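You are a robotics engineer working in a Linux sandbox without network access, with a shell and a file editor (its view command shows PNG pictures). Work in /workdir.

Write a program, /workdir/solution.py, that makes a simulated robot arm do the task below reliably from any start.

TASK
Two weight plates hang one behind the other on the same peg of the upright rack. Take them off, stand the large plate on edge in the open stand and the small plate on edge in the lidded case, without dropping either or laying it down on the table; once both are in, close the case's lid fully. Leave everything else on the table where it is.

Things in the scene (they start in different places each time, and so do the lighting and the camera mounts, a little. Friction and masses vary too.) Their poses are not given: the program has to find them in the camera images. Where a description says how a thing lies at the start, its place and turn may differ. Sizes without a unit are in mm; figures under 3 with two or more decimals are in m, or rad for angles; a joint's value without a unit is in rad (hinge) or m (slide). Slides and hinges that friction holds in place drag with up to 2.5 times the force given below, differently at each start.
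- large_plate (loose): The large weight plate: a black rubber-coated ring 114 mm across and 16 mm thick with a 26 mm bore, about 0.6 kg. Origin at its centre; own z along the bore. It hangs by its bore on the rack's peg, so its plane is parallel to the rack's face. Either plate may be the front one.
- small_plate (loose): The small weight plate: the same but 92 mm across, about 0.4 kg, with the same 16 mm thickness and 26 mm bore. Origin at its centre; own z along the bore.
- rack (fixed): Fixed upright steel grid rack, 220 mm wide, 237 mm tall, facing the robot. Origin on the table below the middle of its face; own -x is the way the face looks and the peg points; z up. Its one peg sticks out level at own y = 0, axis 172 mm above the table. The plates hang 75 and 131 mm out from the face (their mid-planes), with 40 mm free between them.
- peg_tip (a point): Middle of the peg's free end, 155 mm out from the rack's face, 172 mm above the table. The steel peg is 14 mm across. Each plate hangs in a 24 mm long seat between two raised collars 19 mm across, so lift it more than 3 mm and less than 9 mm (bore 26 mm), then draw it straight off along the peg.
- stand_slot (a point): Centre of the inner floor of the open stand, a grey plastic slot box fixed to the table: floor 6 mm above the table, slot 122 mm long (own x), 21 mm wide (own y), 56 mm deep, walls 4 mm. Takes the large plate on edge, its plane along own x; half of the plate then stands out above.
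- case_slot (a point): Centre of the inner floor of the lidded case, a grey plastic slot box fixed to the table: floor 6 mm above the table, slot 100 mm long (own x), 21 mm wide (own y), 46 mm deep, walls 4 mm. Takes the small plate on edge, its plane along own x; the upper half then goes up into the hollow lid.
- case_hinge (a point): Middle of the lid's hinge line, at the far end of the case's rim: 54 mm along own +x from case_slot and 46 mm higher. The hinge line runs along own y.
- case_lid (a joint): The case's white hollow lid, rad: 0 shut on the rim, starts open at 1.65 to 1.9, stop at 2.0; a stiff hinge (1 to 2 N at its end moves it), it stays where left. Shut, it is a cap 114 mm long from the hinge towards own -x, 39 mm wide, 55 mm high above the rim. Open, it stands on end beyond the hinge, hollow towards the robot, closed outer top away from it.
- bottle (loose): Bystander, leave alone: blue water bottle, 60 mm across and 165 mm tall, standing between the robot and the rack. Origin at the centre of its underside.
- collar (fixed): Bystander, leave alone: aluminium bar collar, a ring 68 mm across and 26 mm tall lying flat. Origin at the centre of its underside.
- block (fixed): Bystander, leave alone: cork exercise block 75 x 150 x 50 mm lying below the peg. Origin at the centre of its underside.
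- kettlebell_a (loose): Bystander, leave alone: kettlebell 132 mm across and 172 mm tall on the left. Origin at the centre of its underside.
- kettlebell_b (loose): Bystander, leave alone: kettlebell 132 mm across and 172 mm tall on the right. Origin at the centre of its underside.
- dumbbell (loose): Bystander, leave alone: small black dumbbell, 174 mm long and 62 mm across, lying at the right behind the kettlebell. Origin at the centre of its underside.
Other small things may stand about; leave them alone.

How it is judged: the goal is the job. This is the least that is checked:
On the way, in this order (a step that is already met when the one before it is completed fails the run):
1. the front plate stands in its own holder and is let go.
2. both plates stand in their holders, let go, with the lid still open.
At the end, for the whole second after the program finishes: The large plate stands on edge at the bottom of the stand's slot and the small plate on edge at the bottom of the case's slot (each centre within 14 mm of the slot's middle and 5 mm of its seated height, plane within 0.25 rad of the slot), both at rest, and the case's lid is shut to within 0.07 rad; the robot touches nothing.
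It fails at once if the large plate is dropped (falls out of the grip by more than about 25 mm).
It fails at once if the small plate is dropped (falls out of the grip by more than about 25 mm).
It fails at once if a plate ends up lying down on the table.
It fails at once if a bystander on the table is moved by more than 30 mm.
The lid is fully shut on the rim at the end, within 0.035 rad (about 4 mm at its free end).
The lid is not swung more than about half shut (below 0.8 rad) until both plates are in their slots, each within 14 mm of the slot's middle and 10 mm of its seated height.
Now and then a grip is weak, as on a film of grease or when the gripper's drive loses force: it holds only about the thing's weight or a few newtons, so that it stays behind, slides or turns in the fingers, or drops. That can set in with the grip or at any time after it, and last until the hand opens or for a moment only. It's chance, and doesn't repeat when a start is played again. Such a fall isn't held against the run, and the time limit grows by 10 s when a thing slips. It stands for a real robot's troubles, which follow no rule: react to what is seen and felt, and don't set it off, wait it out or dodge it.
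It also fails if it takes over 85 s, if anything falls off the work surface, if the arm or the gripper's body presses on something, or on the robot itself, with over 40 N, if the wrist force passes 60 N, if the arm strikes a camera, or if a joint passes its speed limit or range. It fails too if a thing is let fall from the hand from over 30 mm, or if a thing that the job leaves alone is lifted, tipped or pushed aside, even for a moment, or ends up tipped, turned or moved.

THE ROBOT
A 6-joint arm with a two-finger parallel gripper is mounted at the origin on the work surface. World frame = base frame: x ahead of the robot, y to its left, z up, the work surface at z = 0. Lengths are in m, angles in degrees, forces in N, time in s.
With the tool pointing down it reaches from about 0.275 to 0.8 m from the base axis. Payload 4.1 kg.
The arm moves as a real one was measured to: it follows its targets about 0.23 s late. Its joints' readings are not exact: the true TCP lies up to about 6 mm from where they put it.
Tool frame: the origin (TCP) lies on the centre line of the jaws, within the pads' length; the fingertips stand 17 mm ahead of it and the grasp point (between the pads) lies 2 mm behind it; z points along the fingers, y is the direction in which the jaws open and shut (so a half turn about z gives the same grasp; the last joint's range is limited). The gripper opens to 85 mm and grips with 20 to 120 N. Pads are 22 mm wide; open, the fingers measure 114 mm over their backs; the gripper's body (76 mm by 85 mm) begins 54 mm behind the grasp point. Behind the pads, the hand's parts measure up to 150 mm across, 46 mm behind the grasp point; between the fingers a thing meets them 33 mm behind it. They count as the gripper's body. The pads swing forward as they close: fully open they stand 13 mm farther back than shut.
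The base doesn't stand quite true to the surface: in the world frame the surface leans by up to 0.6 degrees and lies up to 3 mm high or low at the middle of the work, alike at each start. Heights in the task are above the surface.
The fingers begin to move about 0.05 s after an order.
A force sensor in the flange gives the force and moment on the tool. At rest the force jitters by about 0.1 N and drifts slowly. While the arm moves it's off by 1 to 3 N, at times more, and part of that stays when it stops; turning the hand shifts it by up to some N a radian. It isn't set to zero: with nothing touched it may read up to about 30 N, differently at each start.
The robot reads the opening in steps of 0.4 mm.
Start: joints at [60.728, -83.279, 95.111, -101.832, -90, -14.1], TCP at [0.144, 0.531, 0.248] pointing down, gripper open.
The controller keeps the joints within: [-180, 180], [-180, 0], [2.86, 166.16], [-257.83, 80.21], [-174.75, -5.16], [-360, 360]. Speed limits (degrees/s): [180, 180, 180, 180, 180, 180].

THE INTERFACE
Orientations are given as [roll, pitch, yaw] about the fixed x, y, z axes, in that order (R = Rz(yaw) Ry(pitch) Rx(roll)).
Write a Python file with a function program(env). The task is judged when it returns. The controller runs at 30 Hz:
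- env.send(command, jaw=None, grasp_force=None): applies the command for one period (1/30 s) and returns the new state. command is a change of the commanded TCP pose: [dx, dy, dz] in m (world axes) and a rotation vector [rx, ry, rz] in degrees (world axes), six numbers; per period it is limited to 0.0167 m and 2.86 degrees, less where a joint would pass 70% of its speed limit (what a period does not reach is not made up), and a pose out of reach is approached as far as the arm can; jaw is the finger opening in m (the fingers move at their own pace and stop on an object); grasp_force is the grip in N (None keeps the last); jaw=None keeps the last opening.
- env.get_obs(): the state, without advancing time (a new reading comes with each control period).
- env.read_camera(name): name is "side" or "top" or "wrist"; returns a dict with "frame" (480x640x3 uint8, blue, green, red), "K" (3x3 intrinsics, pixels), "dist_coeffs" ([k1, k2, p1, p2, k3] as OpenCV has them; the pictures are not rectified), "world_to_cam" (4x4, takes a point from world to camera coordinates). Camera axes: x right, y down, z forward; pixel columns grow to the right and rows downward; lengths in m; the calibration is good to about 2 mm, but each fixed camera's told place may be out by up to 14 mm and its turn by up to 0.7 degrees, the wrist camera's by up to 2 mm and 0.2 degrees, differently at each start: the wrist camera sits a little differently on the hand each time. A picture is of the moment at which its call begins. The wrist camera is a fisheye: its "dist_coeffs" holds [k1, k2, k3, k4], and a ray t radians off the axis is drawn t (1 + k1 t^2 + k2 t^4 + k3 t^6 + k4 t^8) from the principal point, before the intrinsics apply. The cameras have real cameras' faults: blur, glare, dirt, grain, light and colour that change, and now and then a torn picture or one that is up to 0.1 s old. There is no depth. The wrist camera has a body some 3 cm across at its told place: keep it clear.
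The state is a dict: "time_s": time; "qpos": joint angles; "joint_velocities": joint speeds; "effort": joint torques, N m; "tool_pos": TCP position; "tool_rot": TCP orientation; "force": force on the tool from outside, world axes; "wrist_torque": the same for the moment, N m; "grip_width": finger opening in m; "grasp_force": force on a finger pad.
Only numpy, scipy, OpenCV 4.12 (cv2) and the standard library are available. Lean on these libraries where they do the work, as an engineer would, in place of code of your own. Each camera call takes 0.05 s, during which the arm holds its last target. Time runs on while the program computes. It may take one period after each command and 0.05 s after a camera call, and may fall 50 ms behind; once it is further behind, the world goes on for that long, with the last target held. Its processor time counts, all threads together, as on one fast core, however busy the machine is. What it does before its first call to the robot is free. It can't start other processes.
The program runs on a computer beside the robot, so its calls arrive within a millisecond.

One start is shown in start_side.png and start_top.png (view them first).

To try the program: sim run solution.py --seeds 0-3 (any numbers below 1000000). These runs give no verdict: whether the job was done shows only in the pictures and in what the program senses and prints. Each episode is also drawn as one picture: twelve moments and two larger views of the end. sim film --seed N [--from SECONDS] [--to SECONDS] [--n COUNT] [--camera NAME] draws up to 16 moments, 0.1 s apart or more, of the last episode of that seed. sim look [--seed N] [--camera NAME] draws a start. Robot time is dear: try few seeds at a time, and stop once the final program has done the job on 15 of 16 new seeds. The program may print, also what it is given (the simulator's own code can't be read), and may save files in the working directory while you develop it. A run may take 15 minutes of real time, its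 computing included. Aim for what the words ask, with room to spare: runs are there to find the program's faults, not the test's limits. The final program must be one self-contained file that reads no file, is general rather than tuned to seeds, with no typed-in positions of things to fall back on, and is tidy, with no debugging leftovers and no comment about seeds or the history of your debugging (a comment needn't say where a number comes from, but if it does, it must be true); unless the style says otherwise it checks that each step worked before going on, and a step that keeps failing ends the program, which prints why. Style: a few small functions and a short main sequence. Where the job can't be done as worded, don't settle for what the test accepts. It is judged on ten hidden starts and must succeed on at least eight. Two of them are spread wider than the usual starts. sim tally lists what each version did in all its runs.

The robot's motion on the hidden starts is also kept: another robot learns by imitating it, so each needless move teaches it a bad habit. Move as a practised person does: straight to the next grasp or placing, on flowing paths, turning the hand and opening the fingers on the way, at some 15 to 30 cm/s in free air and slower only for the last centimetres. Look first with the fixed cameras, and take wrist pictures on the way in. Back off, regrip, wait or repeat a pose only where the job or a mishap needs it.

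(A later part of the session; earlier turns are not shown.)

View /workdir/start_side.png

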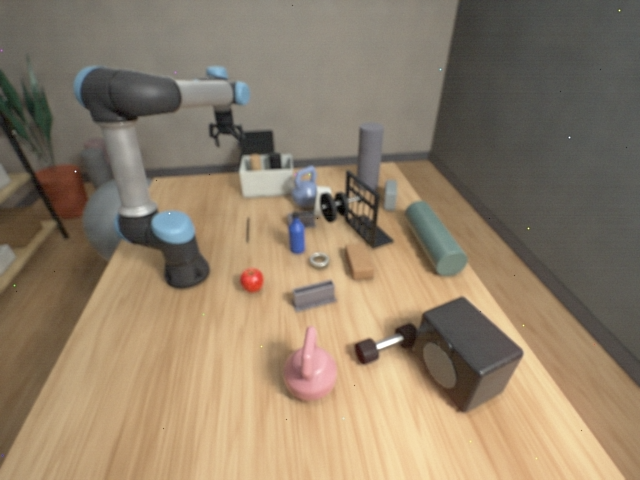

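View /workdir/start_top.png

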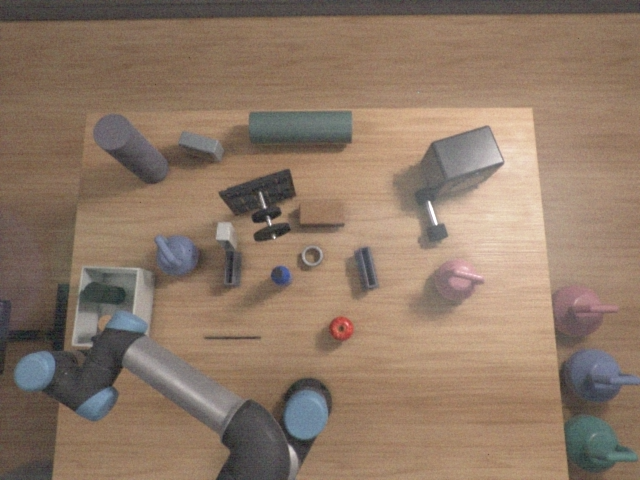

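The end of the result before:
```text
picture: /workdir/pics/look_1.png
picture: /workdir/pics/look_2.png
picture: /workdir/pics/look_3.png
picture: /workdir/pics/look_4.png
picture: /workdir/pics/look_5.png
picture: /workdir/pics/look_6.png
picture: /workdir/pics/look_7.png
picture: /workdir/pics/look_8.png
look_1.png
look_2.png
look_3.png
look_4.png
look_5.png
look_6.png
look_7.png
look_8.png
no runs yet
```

```bash
cd /workdir; python3 -c "
import cv2,numpy as np
ims=[cv2.imread(f'pics/look_{i}.png') for i in range(1,9)]
print([i.shape for i in ims])
a=[cv2.resize(i[80:380,130:500],None,fx=1.7,fy=1.7,interpolation=cv2.INTER_CUBIC) for i in ims[:6]]
cv2.imwrite('/tmp/m.png',np.vstack([np.hstack(a[:3]),np.hstack(a[3:])]))
"
```

View /tmp/m.png

View /workdir/pics/look_7.png

```text
[(480, 640, 3), (480, 640, 3), (480, 640, 3), (480, 640, 3), (480, 640, 3), (480, 640, 3), (480, 640, 3), (480, 640, 3)]
```

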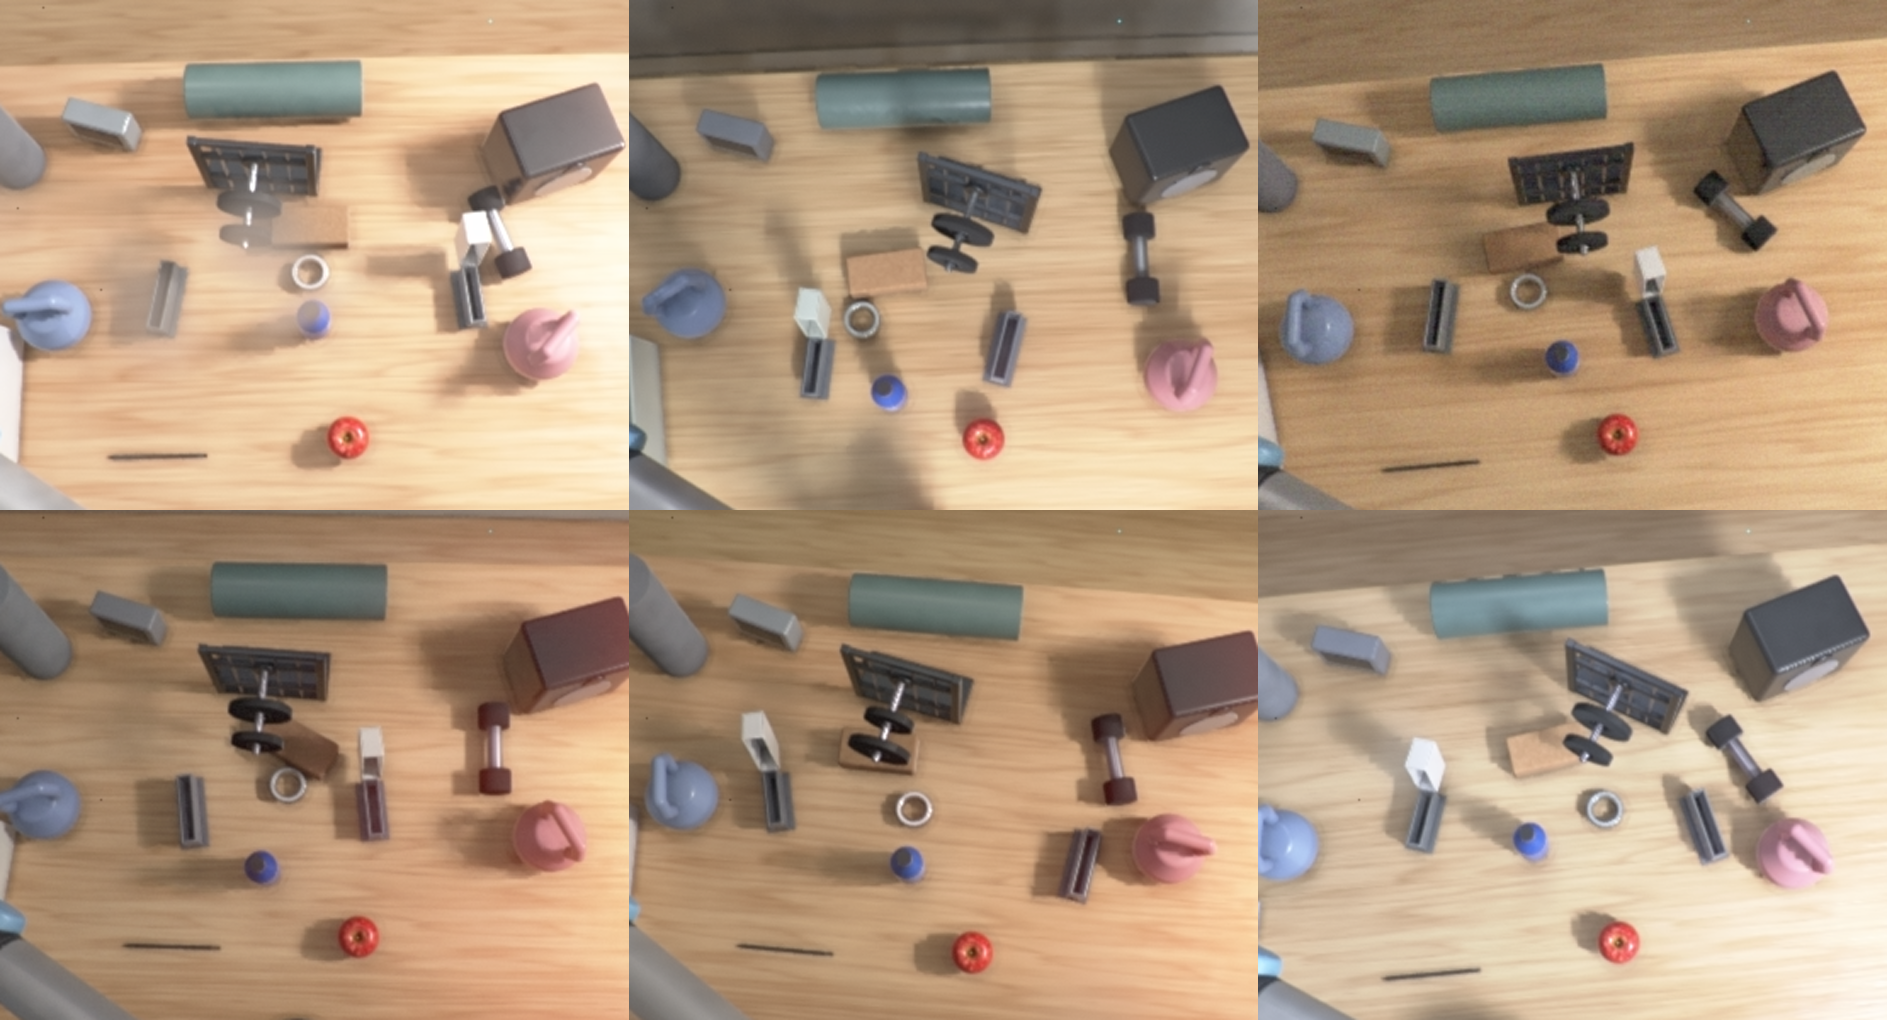

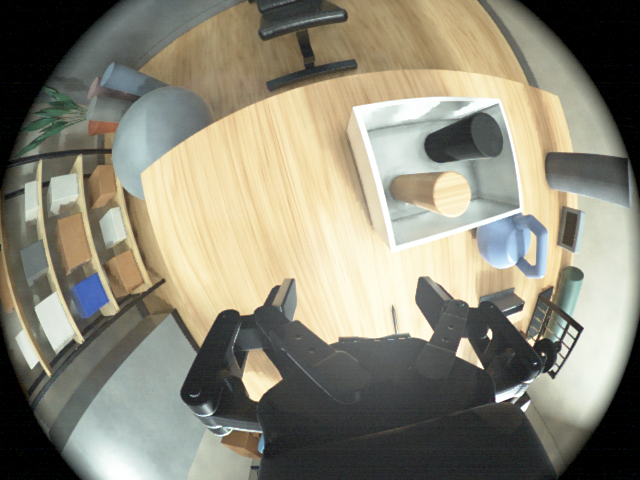

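```bash
mkdir -p /workdir/dev/data; cd /workdir; cat > dev/grab.py <<'E'
import pickle, numpy as np, time
def program(env):
    o=env.get_obs()
    d={'obs':o}
    for n in ('top','side','wrist'):
        d[n]=[env.read_camera(n) for _ in range(2)]
    np.set_printoptions(precision=4,suppress=True)
    print(o)
    for n in ('top','side','wrist'):
        print(n,{k:v for k,v in d[n][0].items() if k!='frame'})
    pickle.dump(d,open('dev/data/g_%d.pkl'%time.time_ns(),'wb'))
E
sim run dev/grab.py --seeds 0-1; ls dev/data pics; sim tally
```

```text
seed 0: ran (1.6 s)
  peaks (forces smoothed over 0.04 s; joint_speed as a share of its limit): {'wrist_N': 0.02, 'joint_speed': 0.0}
  printed:
    {'time_s': 0.0, 'qpos': array([  60.7271,  -83.2801,   95.1128, -101.8316,  -90.0002,  -14.103 ]), 'joint_velocities': array([ 0.0451, -0.0395, -0.0997, -0.0174, -0.1058,  0.0127]), 'effort': array([  0.199 , -28.0401, -22.6425,  -2.5177,   0.0156,   0.0055]), 'tool_pos': array([0.1439, 0.5308, 0.2483]), 'tool_rot': array([-179.9999,    0.0012,   74.8301]), 'force': array([ 3.248 ,  5.9309, -9.9144]), 'wrist_torque': array([ 0.1549, -0.1958, -0.0655]), 'grasp_force': 0.0, 'grip_width': 0.08532000000000001}
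    top {'K': array([[435.75,   0.  , 321.75],
           [  0.  , 434.58, 248.39],
           [  0.  ,   0.  ,   1.  ]]), 'dist_coeffs': array([-0.0518,  0.0537,  0.0002,  0.0013, -0.0175]), 'world_to_cam': array([[-0.0294, -0.9996,  0.0032, -0.0582],
           [-0.9781,  0.0281, -0.2063,  0.5137],
           [ 0.2062, -0.0092, -0.9785,  1.3201],
           [ 0.    ,  0.    ,  0.    ,  1.    ]])}
    side {'K': array([[349.3467,   0.    , 323.38  ],
           [  0.    , 349.3467, 243.4867],
           [  0.    ,   0.    ,   1.    ]]), 'dist_coeffs': array([0., 0., 0., 0., 0.]), 'world_to_cam': array([[ 0.9909, -0.1344,  0.0079, -0.4973],
           [-0.0744, -0.5949, -0.8004,  0.0922],
           [ 0.1123,  0.7925, -0.5995,  1.2303],
           [ 0.    ,  0.    ,  0.    ,  1.    ]])}
    wrist {'K': array([[213.9 ,   0.  , 331.92],
           [  0.  , 214.26, 242.73],
           [  0.  ,   0.  ,   1.  ]]), 'dist_coeffs': array([-0.0183, -0.0067,  0.0014, -0.0001]), 'world_to_cam': array([[ 0.9655, -0.2605, -0.    ,  0.0145],
           [-0.2506, -0.929 ,  0.2722,  0.494 ],
           [-0.0709, -0.2628, -0.9623,  0.5278],
           [ 0.    ,  0.    ,  0.    ,  1.    ]])}
seed 1: ran (1.6 s)
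  peaks (forces smoothed over 0.04 s; joint_speed as a share of its limit): {'wrist_N': 0.02, 'joint_speed': 0.0}
  printed:
    {'time_s': 0.0, 'qpos': array([  60.7278,  -83.2787,   95.1115, -101.8322,  -90.0002,  -14.1003]), 'joint_velocities': array([-0.008 , -0.0021, -0.0884,  0.0113,  0.0417,  0.0796]), 'effort': array([  0.202 , -28.0582, -22.6357,  -2.5156,   0.0308,   0.0128]), 'tool_pos': array([0.1439, 0.5308, 0.2483]), 'tool_rot': array([179.9999,   0.0005,  74.8281]), 'force': array([ 0.7971, -5.8763, -2.5626]), 'wrist_torque': array([-0.0588,  0.024 , -0.0598]), 'grasp_force': 0.0, 'grip_width': 0.08532000000000001}
    top {'K': array([[435.75,   0.  , 321.75],
           [  0.  , 434.58, 248.39],
           [  0.  ,   0.  ,   1.  ]]), 'dist_coeffs': array([-0.0518,  0.0537,  0.0002,  0.0013, -0.0175]), 'world_to_cam': array([[-0.0379, -0.9992, -0.0087, -0.0269],
           [-0.9762,  0.0388, -0.2135,  0.4997],
           [ 0.2137,  0.0004, -0.9769,  1.3368],
           [ 0.    ,  0.    ,  0.    ,  1.    ]])}
    side {'K': array([[349.3467,   0.    , 323.38  ],
           [  0.    , 349.3467, 243.4867],
           [  0.    ,   0.    ,   1.    ]]), 'dist_coeffs': array([0., 0., 0., 0., 0.]), 'world_to_cam': array([[ 0.9872, -0.1587, -0.0183, -0.4958],
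           [-0.1115, -0.6027, -0.7901,  0.1098],
           [ 0.1144,  0.782 , -0.6127,  1.2288],
           [ 0.    ,  0.    ,  0.    ,  1.    ]])}
    wrist {'K': array([[213.9 ,   0.  , 331.92],
           [  0.  , 214.26, 242.73],
           [  0.  ,   0.  ,   1.  ]]), 'dist_coeffs': array([-0.0183, -0.0067,  0.0014, -0.0001]), 'world_to_cam': array([[ 0.9655, -0.2605, -0.    ,  0.0145],
           [-0.2506, -0.929 ,  0.2722,  0.494 ],
           [-0.0709, -0.2628, -0.9623,  0.5278],
           [ 0.    ,  0.    ,  0.    ,  1.    ]])}
2 run
dev/data:
g_1799224011545030139.pkl
g_1799224011791099465.pkl

pics:
look_1.png
look_2.png
look_3.png
look_4.png
look_5.png
look_6.png
look_7.png
look_8.png
version 1, dev/grab.py: 2 runs, on seeds 0-1; peak wrist force 0 N, highest fall 0 mm, largest shift of a thing to be left alone 0 mm
The program as it stands hasn't run.
```

```bash
cd /workdir; cat > dev/t1.py <<'E'
import pickle,glob,numpy as np,cv2
from scipy.spatial.transform import Rotation as R
np.set_printoptions(precision=4,suppress=True)
for f in sorted(glob.glob('dev/data/g_*')):
    d=pickle.load(open(f,'rb'));o=d['obs']
    T=np.eye(4);T[:3,:3]=R.from_euler('xyz',o['tool_rot'],degrees=True).as_matrix();T[:3,3]=o['tool_pos']
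    print(np.linalg.inv(T)@np.linalg.inv(d['wrist'][0]['world_to_cam']))
    for n in('top','side'):print(n,np.linalg.inv(d[n][0]['world_to_cam'])[:3,3])
def fk(q,d,a):
    al=[np.pi/2,0,0,np.pi/2,-np.pi/2,0];T=np.eye(4)
    for i in range(6):
        c,s=np.cos(q[i]),np.sin(q[i]);ca,sa=np.cos(al[i]),np.sin(al[i])
        T=T@np.array([[c,-s*ca,s*sa,a[i]*c],[s,c*ca,-c*sa,a[i]*s],[0,sa,ca,d[i]],[0,0,0,1]])
    return T
q=np.radians(o['qpos'])
print(fk(q,[.1625,0,0,.1333,.0997,.0996],[0,-.425,-.3922,0,0,0]))
print(fk(q,[.089159,0,0,.10915,.09465,.0823],[0,-.425,-.39225,0,0,0]))
d=pickle.load(open(sorted(glob.glob('dev/data/g_*'))[0],'rb'))
a=cv2.resize(d['top'][0]['frame'][130:300,190:450],None,fx=5,fy=5,interpolation=cv2.INTER_CUBIC)
b=cv2.resize(d['side'][0]['frame'][150:320,200:460],None,fx=5,fy=5,interpolation=cv2.INTER_CUBIC)
cv2.imwrite('/tmp/m.png',np.vstack([a,b]))
E
python3 dev/t1.py
```

View /tmp/m.png

```text
[[ 0.0013 -0.9623 -0.2721  0.069 ]
 [ 1.      0.0012  0.0003 -0.0153]
 [ 0.     -0.2721  0.9623 -0.1251]
 [ 0.      0.      0.      1.    ]]
top [ 0.2286 -0.0604  1.3979]
side [ 0.3615 -0.987   0.8152]
[[ 0.0013 -0.9623 -0.2722  0.069 ]
 [ 1.      0.0013  0.0003 -0.0153]
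 [ 0.     -0.2722  0.9623 -0.1251]
 [ 0.      0.      0.      1.    ]]
top [ 0.2011 -0.0468  1.4124]
side [ 0.3612 -0.9735  0.8305]
[[-0.9651  0.2617  0.     -0.1445]
 [ 0.2617  0.9651  0.     -0.5304]
 [ 0.      0.     -1.      0.4046]
 [ 0.      0.      0.      1.    ]]
[[-0.9651  0.2617  0.     -0.1631]
 [ 0.2617  0.9651  0.     -0.5142]
 [ 0.      0.     -1.      0.3485]
 [ 0.      0.      0.      1.    ]]
```

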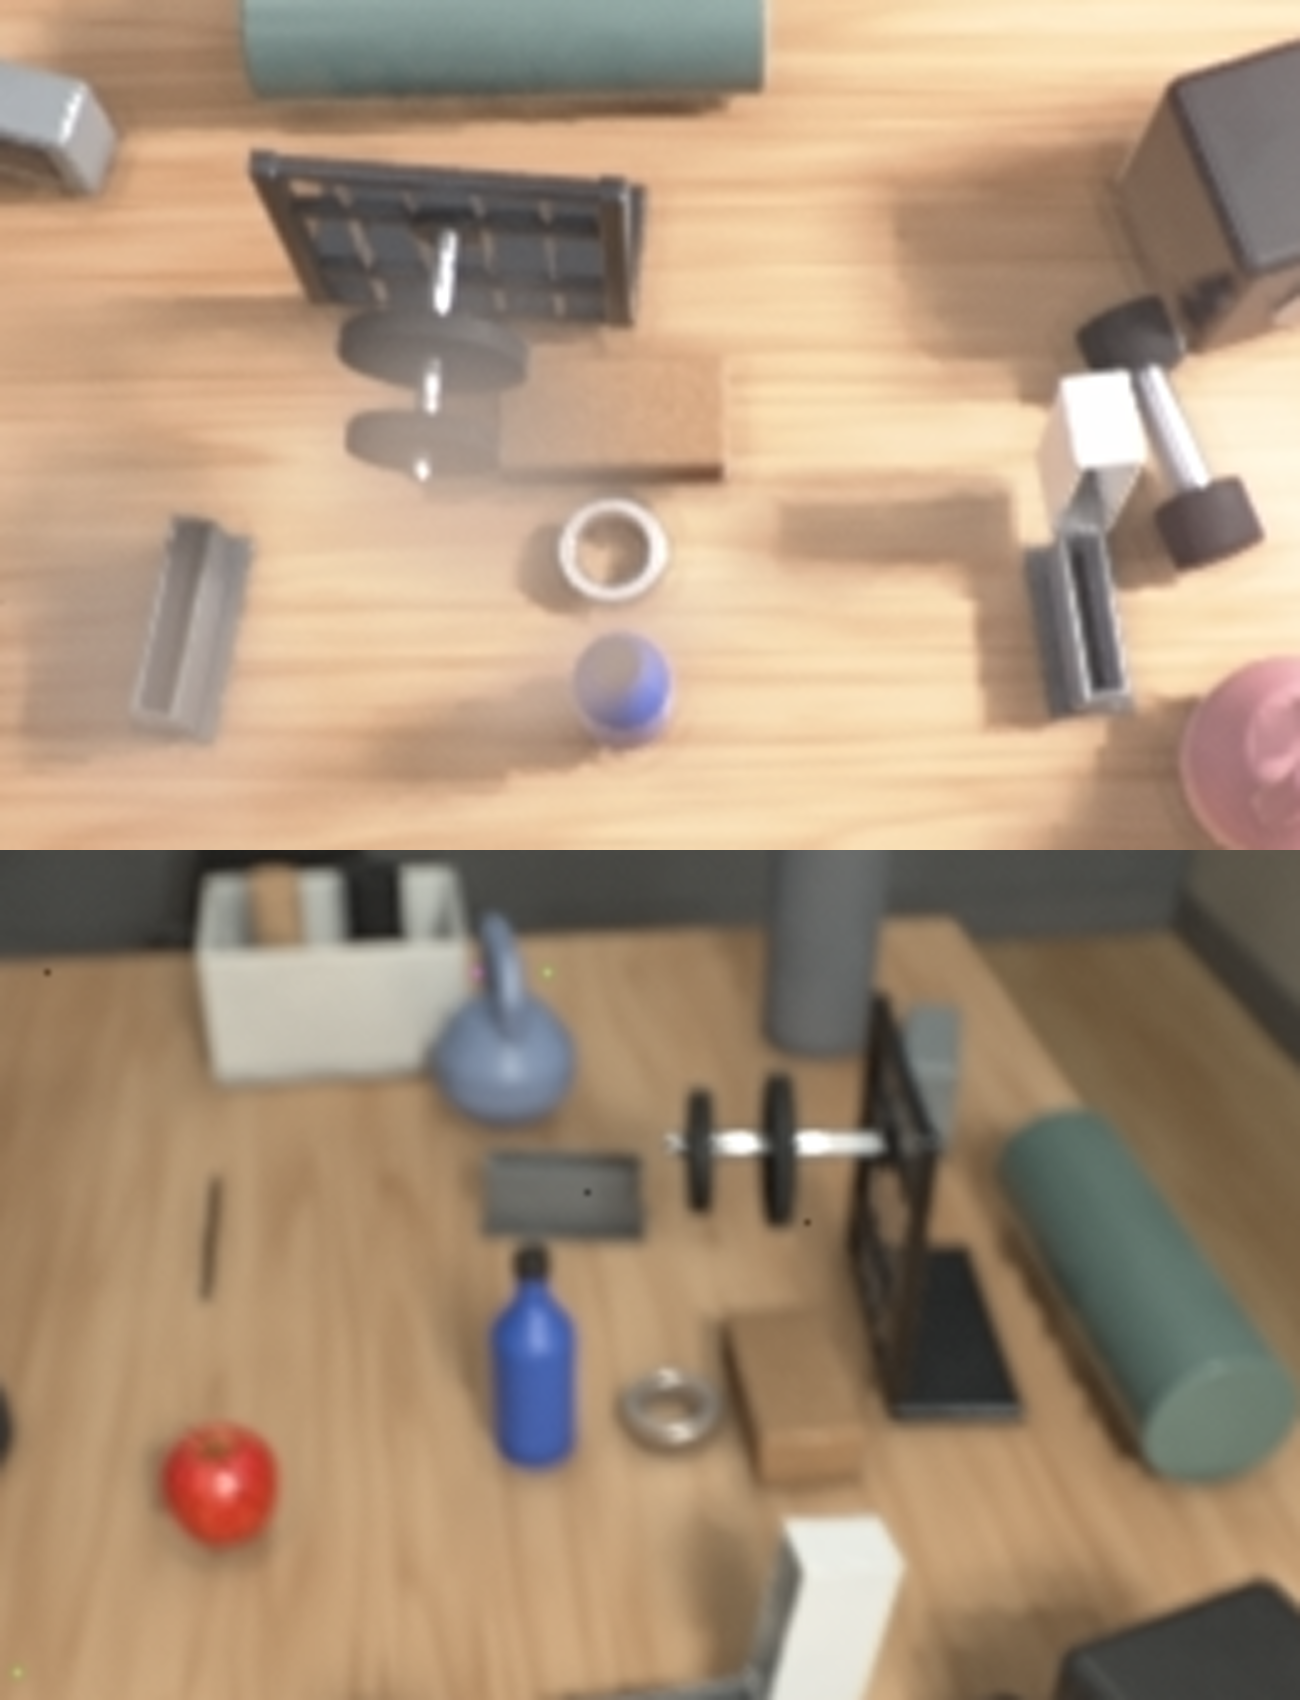

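```bash
cd /workdir; mkdir -p dev/looks; time (for s in $(seq 0 59); do p=$(sim look --seed $s --camera top | awk '{print $2}'); mv $p dev/looks/top_$s.png; done); python3 -c "
import cv2,numpy as np
a=[cv2.imread(f'dev/looks/top_{i}.png')[110:360,150:480] for i in range(6,36)]
cv2.imwrite('/tmp/m.png',np.vstack([np.hstack(a[i:i+6]) for i in range(0,30,6)]))
"
```

View /tmp/m.png

```text

real	1m39.636s
user	0m1.487s
sys	0m0.366s
```

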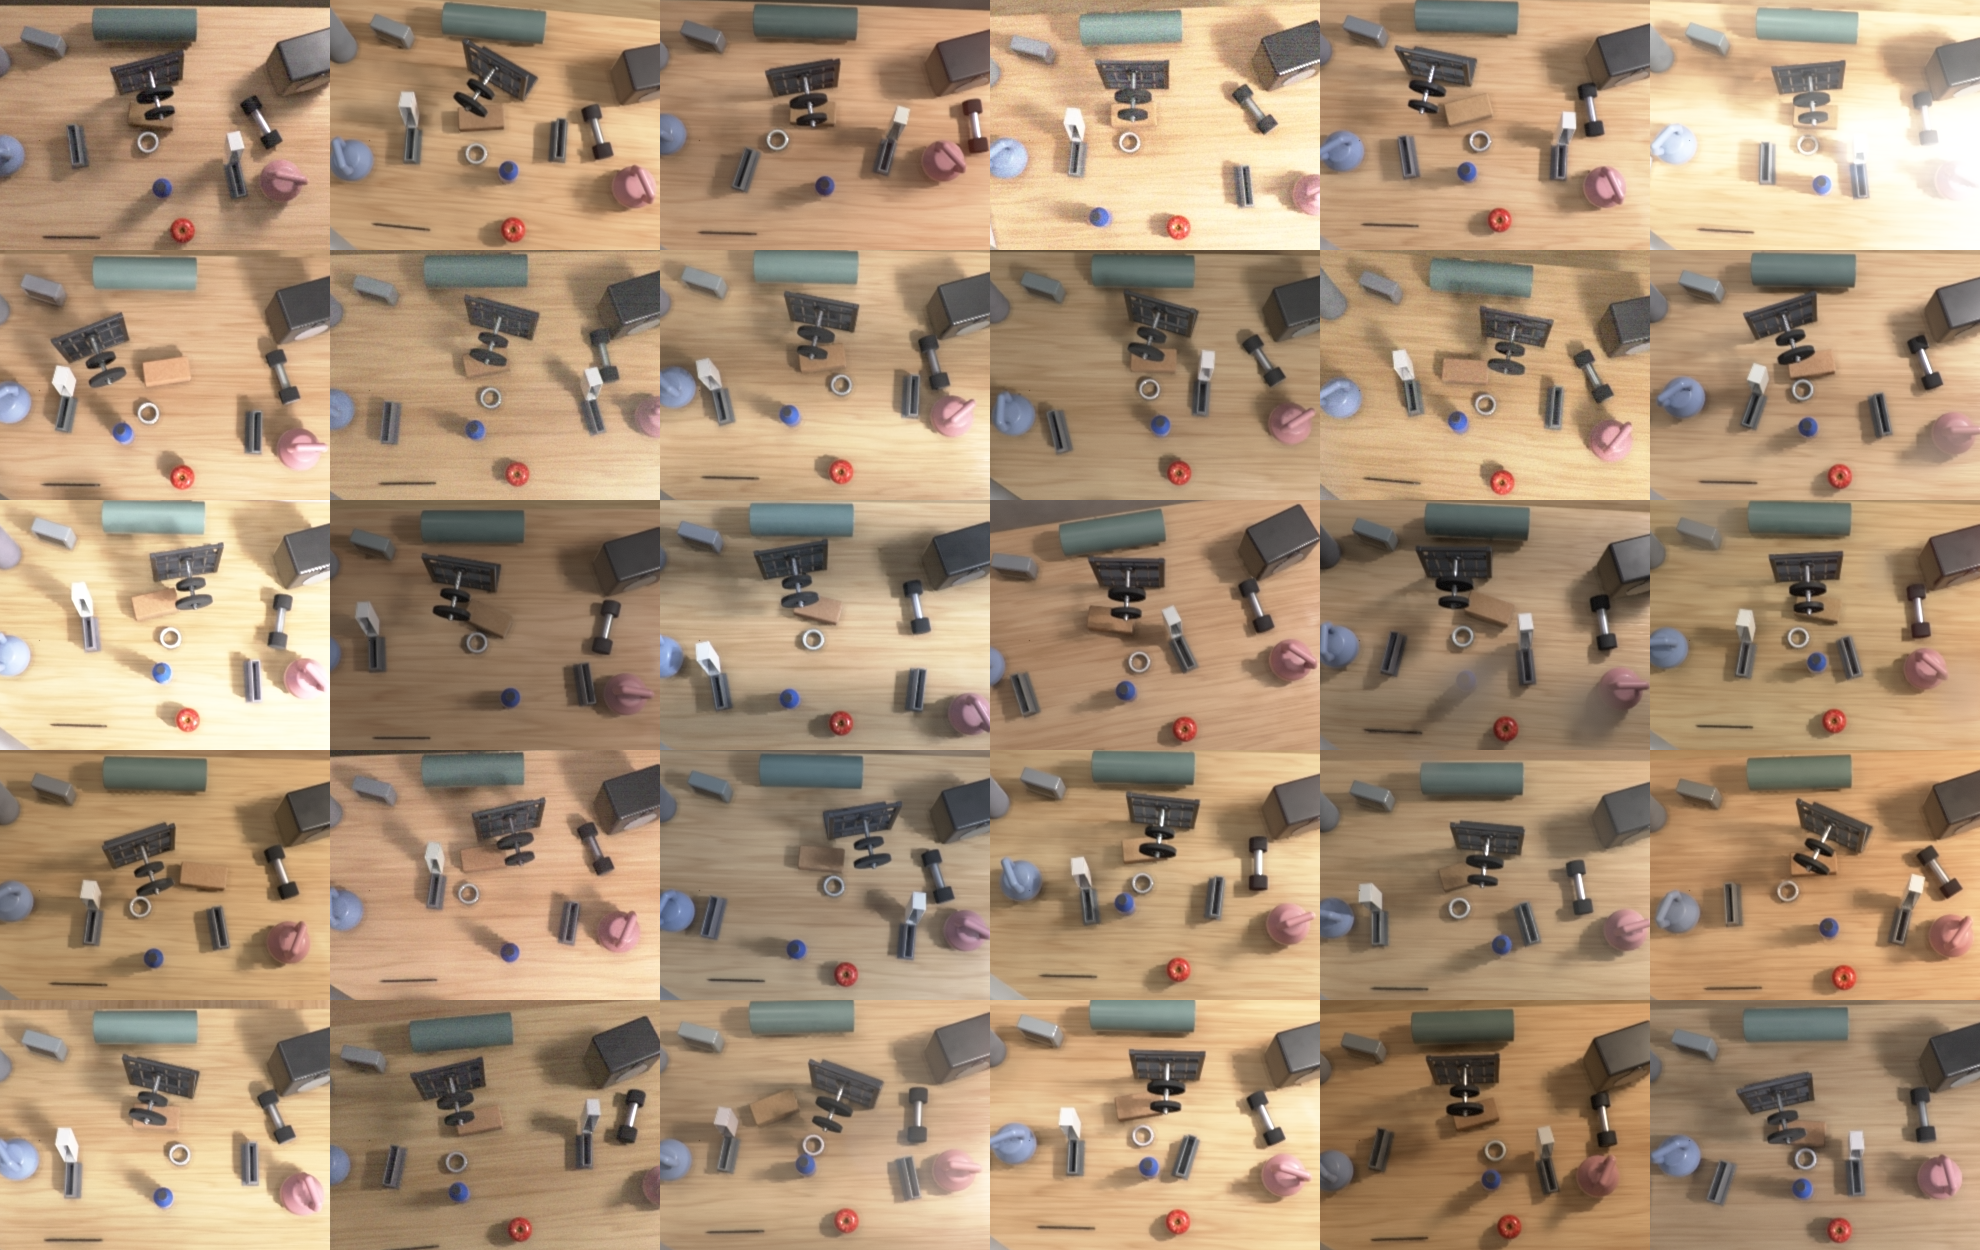

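```bash
cd /workdir; cat > dev/explore.py <<'E'
import pickle, numpy as np, cv2
def back(c,px,z):
    r=cv2.undistortPoints(np.array([[px]],float),c['K'],c['dist_coeffs']).ravel()
    T=np.linalg.inv(c['world_to_cam']);d=T[:3,:3]@[r[0],r[1],1]
    return T[:3,3]+d*(z-T[2,3])/d[2]
def program(env):
    top=env.read_camera('top');f=lambda x,y:(190+x/5-.4,130+y/5-.4)
    tip=back(top,f(422,470),.172);root=back(top,f(450,230),.172)
    st=back(top,f(178,622),.062);ca=back(top,f(1095,615),.052)
    u=(root-tip)/np.linalg.norm(root-tip);ry=np.degrees(np.arctan2(u[1],u[0]))
    print(tip,root,st,ca,ry)
    o=env.get_obs();cur=np.r_[o['tool_pos'],o['tool_rot'][2]]
    log=[];pics=[]
    def send(d,jaw=None):
        o=env.send(d,jaw=jaw);log.append((cur.copy(),o))
    def go(p,yaw,jaw=None,snap=0):
        nonlocal cur
        a=cur.copy();b=np.r_[p,yaw];T=max(np.linalg.norm((b-a)[:3])/.18,abs(b-a)[3]/45,.6);n=int(T*30)
        for i in range(1,n+1):
            s=.5-.5*np.cos(np.pi*i/n);t=a+(b-a)*s;d=t-cur;cur=t
            send([*d[:3],0,0,d[3]],jaw)
            if snap and i%snap==0: pics.append(('mv',env.get_obs(),env.read_camera('wrist')))
        for i in range(15):send([0]*6)
        pics.append(('st',env.get_obs(),env.read_camera('wrist')))
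    fp=tip+u*.024
    go([fp[0],fp[1],.33],ry+90,.04,12)
    go([fp[0],fp[1],.265],ry+90)
    rp=tip+u*.08
    go([rp[0],rp[1],.275],ry+90)
    go([st[0],st[1],.27],170,.016)
    go([st[0],st[1],.18],170)
    go([st[0],st[1],.29],170)
    go([ca[0],ca[1],.27],190,snap=20)
    go([ca[0],ca[1],.17],190)
    go([ca[0],ca[1],.25],100,0.0)
    pickle.dump((log,pics,top),open('dev/data/explore0.pkl','wb'))
E
sim run dev/explore.py --seeds 0; python3 -c "
import pickle,cv2,numpy as np
log,pics,top=pickle.load(open('dev/data/explore0.pkl','rb'))
print([(i,p[0]) for i,p in enumerate(pics)])
s=[p[2]['frame'] for p in pics if p[0]=='st']
cv2.imwrite('/tmp/m.png',np.vstack([np.hstack(s[i:i+3]) for i in (0,3,6)]))
"
```

View /tmp/m.png

```text
seed 0: ran (20.65 s)
  peaks (forces smoothed over 0.04 s; joint_speed as a share of its limit): {'wrist_N': 1.07, 'joint_speed': 0.38}
  printed:
    [0.56481701 0.06483429 0.172     ] [0.71315061 0.04730468 0.172     ] [0.50075544 0.22980474 0.062     ] [ 0.49066021 -0.34675589  0.052     ] -6.739781996281782
seed 0 drawn, picture: /workdir/pics/film_3_0.png
1 run
[(0, 'mv'), (1, 'mv'), (2, 'mv'), (3, 'mv'), (4, 'mv'), (5, 'mv'), (6, 'mv'), (7, 'mv'), (8, 'mv'), (9, 'st'), (10, 'st'), (11, 'st'), (12, 'st'), (13, 'st'), (14, 'st'), (15, 'mv'), (16, 'mv'), (17, 'mv'), (18, 'mv'), (19, 'st'), (20, 'st'), (21, 'st')]
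```

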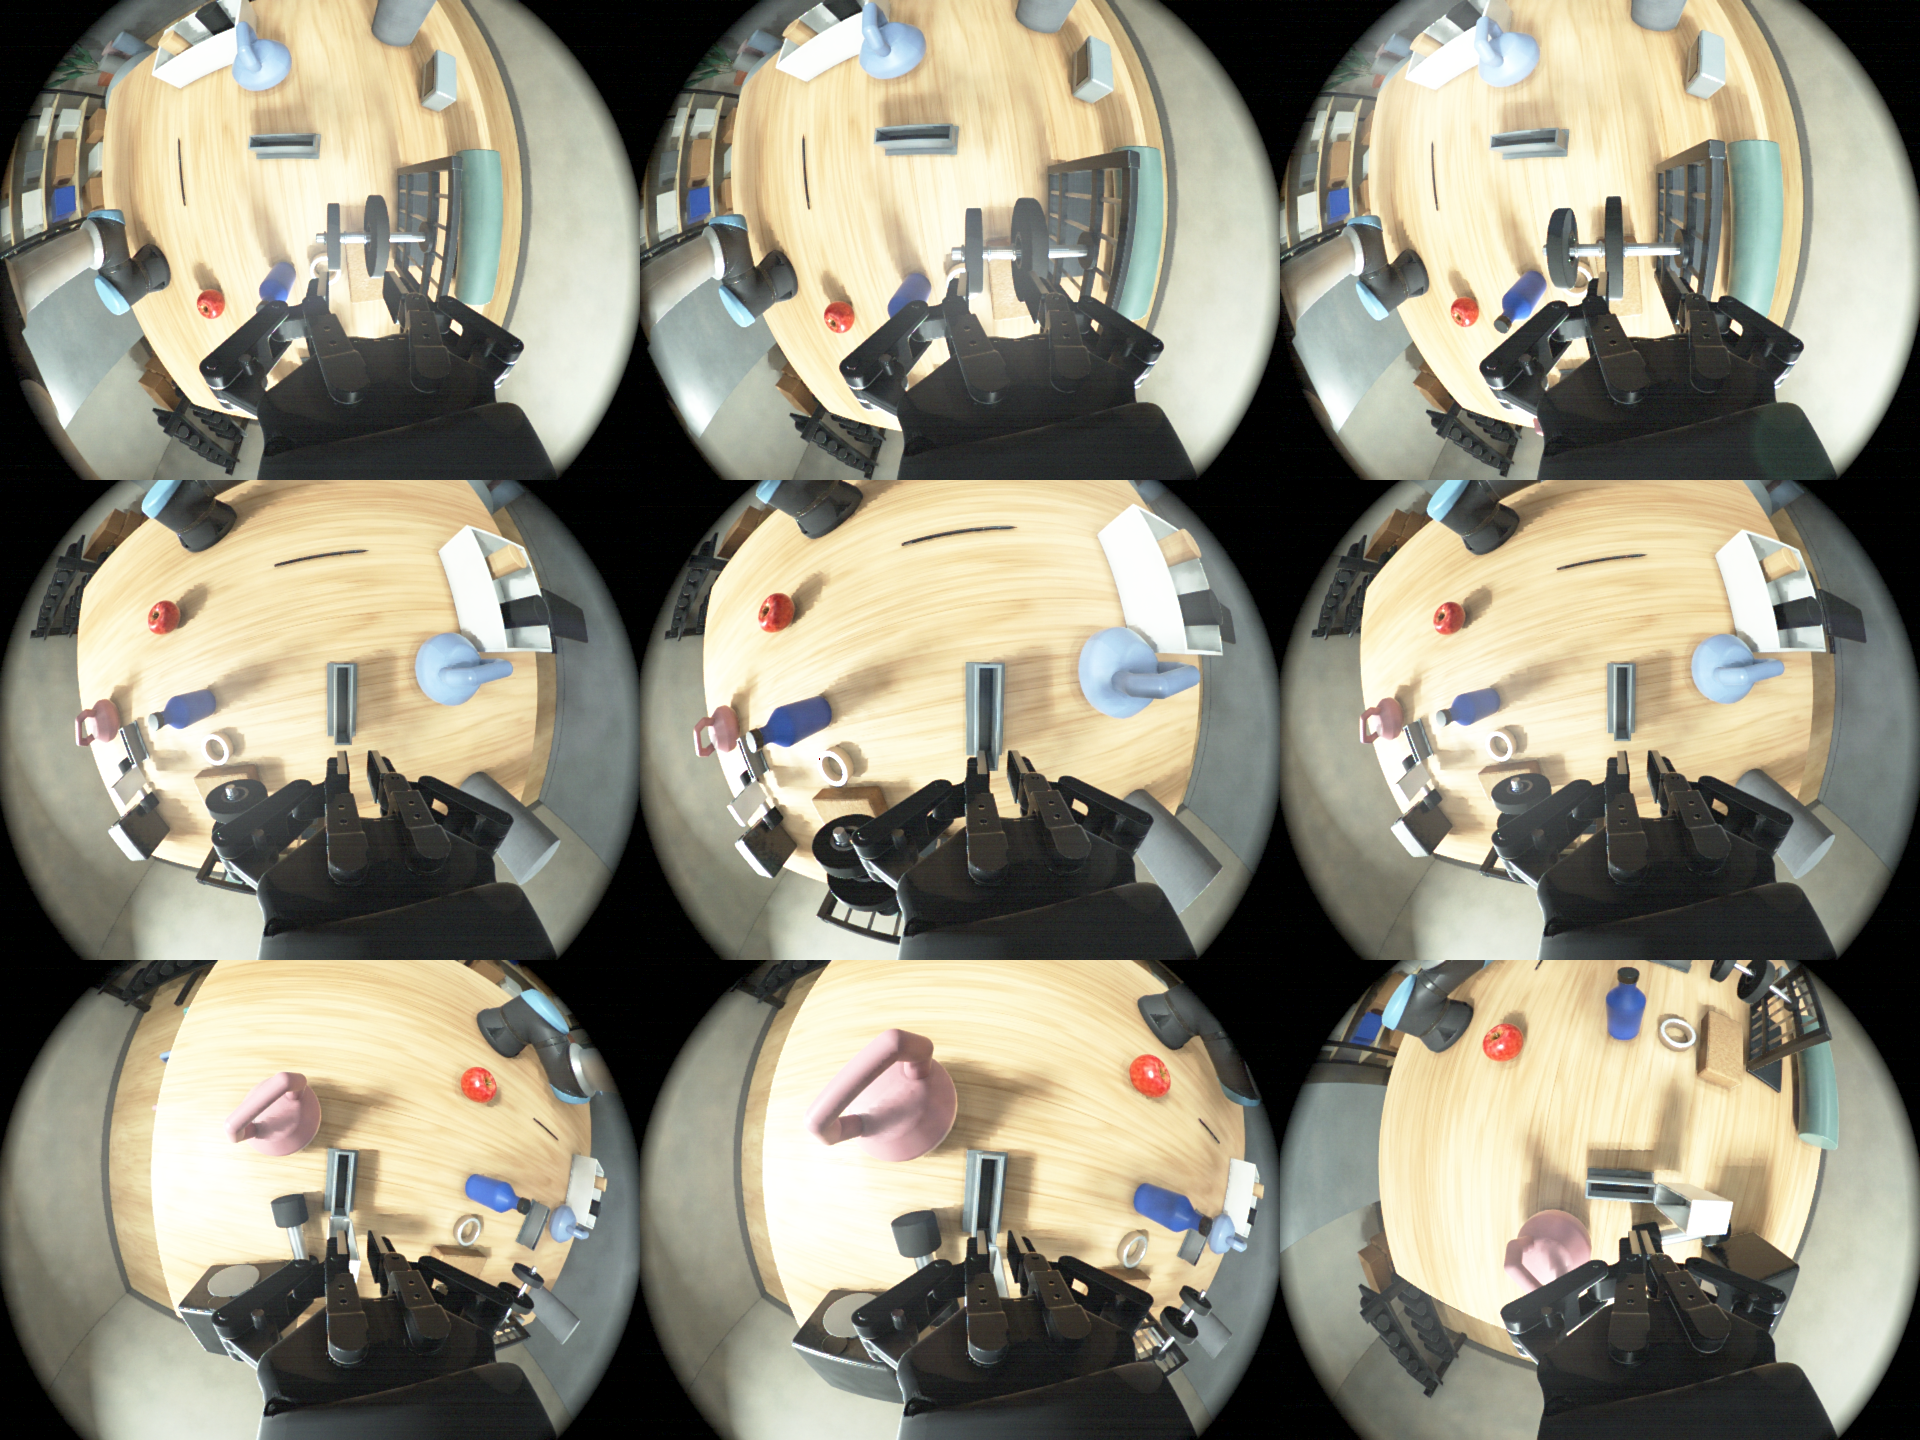

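```bash
cd /workdir; python3 -c "
import pickle,cv2,numpy as np
np.set_printoptions(precision=4,suppress=True,linewidth=150)
log,pics,top=pickle.load(open('dev/data/explore0.pkl','rb'))
s=[p[2]['frame'] for p in pics if p[0]=='st']
z=lambda i,x,y:cv2.resize(s[i][y:y+160,x:x+200],None,fx=4.5,fy=4.5,interpolation=cv2.INTER_CUBIC)
cv2.imwrite('/tmp/m.png',np.vstack([np.hstack([z(1,290,160),z(4,250,160)]),np.hstack([z(8,280,160),z(1,180,70)])]))
for c,o in log[:260:6]:print(round(o['time_s'],3),c,o['tool_pos'],round(o['tool_rot'][2],2),o['force'],o['grip_width'])
for p in pics[:10]:
  print(p[1]['time_s'],p[1]['tool_pos'],np.linalg.inv(p[2]['world_to_cam'])[:3,3])
"
```

View /tmp/m.png

```text
0.083 [ 0.144   0.5307  0.2483 74.8319] [0.1439 0.5308 0.2483] 74.83 [ 3.1427  5.7405 -9.8722] 0.08532000000000001
0.283 [ 0.1485  0.526   0.2492 74.9172] [0.1445 0.5302 0.2484] 74.84 [  3.0807   5.3503 -10.0403] 0.06162
0.533 [ 0.1596  0.5143  0.2512 75.1279] [0.1509 0.5235 0.2496] 74.97 [  2.8754   6.6062 -10.8508] 0.039895
0.733 [ 0.177   0.4959  0.2544 75.4577] [0.1601 0.5139 0.2513] 75.14 [  2.3155   6.3649 -10.4281] 0.039895
0.983 [ 0.2002  0.4715  0.2587 75.8964] [0.1812 0.492  0.2551] 75.54 [  2.7778   5.5939 -10.6911] 0.039895
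1.183 [ 0.2284  0.4418  0.2638 76.4308] [0.2002 0.472  0.2586] 75.9 [  2.7572   6.4137 -10.1601] 0.039895
1.433 [ 0.2608  0.4077  0.2698 77.0447] [0.2339 0.4371 0.2648] 76.53 [  3.4527   4.9674 -10.1858] 0.039895
1.633 [ 0.2963  0.3702  0.2763 77.7193] [0.2605 0.4091 0.2697] 77.04 [ 2.4464  6.4415 -9.1455] 0.039895
1.883 [ 0.3341  0.3304  0.2832 78.4343] [0.3025 0.3654 0.2773] 77.82 [  3.548    5.4279 -10.3004] 0.039895
2.083 [ 0.3728  0.2896  0.2903 79.1678] [0.3333 0.3327 0.283 ] 78.41 [  1.7358   6.4911 -10.1112] 0.039895
2.333 [ 0.4113  0.249   0.2974 79.8975] [0.3787 0.2854 0.2913] 79.26 [ 3.2534  7.0823 -9.9356] 0.039895
2.533 [ 0.4484  0.2099  0.3042 80.6014] [0.41   0.2519 0.2971] 79.86 [-0.494   6.325  -9.6425] 0.039895
2.783 [ 0.483   0.1734  0.3106 81.258 ] [0.4532 0.2065 0.3051] 80.67 [  3.8165   5.897  -11.4316] 0.039895
2.983 [ 0.5141  0.1406  0.3163 81.8473] [0.4814 0.1763 0.3104] 81.22 [ 1.4793  5.6672 -9.662 ] 0.039895
3.233 [ 0.5407  0.1126  0.3212 82.3515] [0.5174 0.1383 0.317 ] 81.89 [  2.7322   5.2689 -10.3847] 0.039895
3.433 [ 0.562   0.0901  0.3251 82.7553] [0.539  0.115  0.3209] 82.31 [ 1.1692  6.5359 -9.3743] 0.039895
3.683 [ 0.5774  0.0739  0.3279 83.0463] [0.5634 0.0892 0.3254] 82.77 [ 1.8362  6.0276 -9.7192] 0.039895
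3.883 [ 0.5863  0.0645  0.3296 83.2157] [0.5759 0.0757 0.3276] 83.01 [  1.9999   6.1655 -10.0982] 0.039895
4.133 [ 0.5887  0.062   0.33   83.2602] [0.5857 0.0652 0.3294] 83.19 [ 1.7681  5.1186 -9.9142] 0.039895
4.333 [ 0.5887  0.062   0.33   83.2602] [0.5881 0.0627 0.3298] 83.24 [  1.2352   6.3983 -10.2803] 0.039895
4.533 [ 0.5887  0.062   0.33   83.2602] [0.5885 0.0622 0.33  ] 83.26 [  1.2328   6.4698 -10.4102] 0.039895
4.783 [ 0.5887  0.062   0.3224 83.2602] [0.5887 0.062  0.3298] 83.26 [  1.0353   6.2328 -10.0679] 0.039895
4.983 [ 0.5887  0.062   0.2919 83.2602] [0.5889 0.062  0.3203] 83.26 [ 2.1019  5.9445 -8.682 ] 0.039895
5.183 [ 0.5887  0.062   0.267  83.2602] [0.589  0.062  0.2947] 83.26 [  1.1457   4.8511 -10.252 ] 0.039895
5.383 [ 0.5887  0.062   0.265  83.2602] [0.5888 0.062  0.2731] 83.26 [ 1.4796  6.6754 -9.9889] 0.039895
5.583 [ 0.5887  0.062   0.265  83.2602] [0.5887 0.062  0.2666] 83.26 [ 1.2914  6.1816 -9.7916] 0.039895
5.833 [ 0.5891  0.062   0.2651 83.2602] [0.5887 0.062  0.2652] 83.26 [ 1.5192  6.2651 -9.9119] 0.039895
6.033 [ 0.6069  0.0599  0.2683 83.2602] [0.591  0.0618 0.2655] 83.26 [ 0.946   6.5749 -9.9304] 0.039895
6.233 [ 0.6343  0.0566  0.2732 83.2602] [0.6071 0.0599 0.2685] 83.26 [ 0.1505  5.8013 -9.9279] 0.039895
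6.433 [ 0.6443  0.0554  0.275  83.2602] [0.6299 0.0571 0.2726] 83.26 [  1.2098   6.165  -10.1952] 0.039895
6.633 [ 0.6443  0.0554  0.275  83.2602] [0.6411 0.0558 0.2744] 83.26 [ 1.2362  6.4352 -9.874 ] 0.039895
6.833 [ 0.6443  0.0554  0.275  83.2602] [0.6437 0.0555 0.2749] 83.26 [  0.8514   6.5059 -10.0837] 0.039895
7.083 [ 0.6425  0.0576  0.2749 84.3099] [0.6441 0.0555 0.275 ] 83.29 [  1.1789   6.4443 -10.2663] 0.02923
7.283 [ 0.6336  0.0684  0.2746 89.6825] [0.6419 0.0583 0.2748] 84.73 [  1.7331   5.7472 -10.1454] 0.016195
7.483 [ 0.6181  0.0872  0.2741 99.0588] [0.6337 0.0683 0.2746] 89.7 [ 0.6476  6.2817 -9.947 ] 0.016195
7.683 [  0.5977   0.1121   0.2734 111.423 ] [0.6193 0.0861 0.2741] 98.47 [-2.3096  5.4577 -9.6253] 0.016195
7.883 [  0.5745   0.1402   0.2726 125.4351] [0.5999 0.1099 0.2735] 110.25 [-3.3952  5.724  -8.834 ] 0.016195
8.083 [  0.5511   0.1686   0.2718 139.5767] [0.5775 0.1373 0.2728] 123.8 [-5.6323  4.4276 -9.4226] 0.016195
8.283 [  0.53     0.1943   0.271  152.3153] [0.5546 0.1653 0.272 ] 137.65 [ -6.9931   1.9942 -10.3484] 0.016195
8.483 [  0.5135   0.2143   0.2704 162.2705] [0.5336 0.1906 0.2712] 150.32 [-9.431  -0.6778 -8.8944] 0.016195
8.683 [  0.5035   0.2265   0.2701 168.3636] [0.5168 0.2108 0.2706] 160.41 [ -9.7567  -2.6421 -10.6898] 0.016195
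8.883 [  0.5008   0.2298   0.27   170.    ] [0.506  0.2236 0.2702] 166.84 [-10.2697  -3.061  -10.3828] 0.016195
9.083 [  0.5008   0.2298   0.27   170.    ] [0.5019 0.2285 0.2701] 169.31 [-10.7512  -4.304   -9.6218] 0.016195
9.283 [  0.5008   0.2298   0.27   170.    ] [0.501  0.2296 0.27  ] 169.87 [-9.9388 -4.0782 -9.4262] 0.016195
0.45 [0.1478 0.5268 0.249 ] [0.151  0.5973 0.3741]
0.9 [0.1731 0.5004 0.2537] [0.1757 0.571  0.3788]
1.35 [0.2218 0.4497 0.2626] [0.2232 0.5203 0.3877]
1.8 [0.2878 0.3807 0.2746] [0.2878 0.4513 0.3998]
2.25 [0.3632 0.3016 0.2885] [0.3614 0.3722 0.4136]
2.7 [0.4388 0.2217 0.3024] [0.4352 0.2923 0.4276]
3.15 [0.5058 0.1506 0.3149] [0.4959 0.2262 0.4391]
3.6 [0.5559 0.0971 0.3241] [0.5496 0.1674 0.4492]
4.05 [0.5833 0.0677 0.3291] [0.5763 0.1381 0.4542]
4.6 [0.5886 0.0621 0.33  ] [0.5815 0.1324 0.4551]
```

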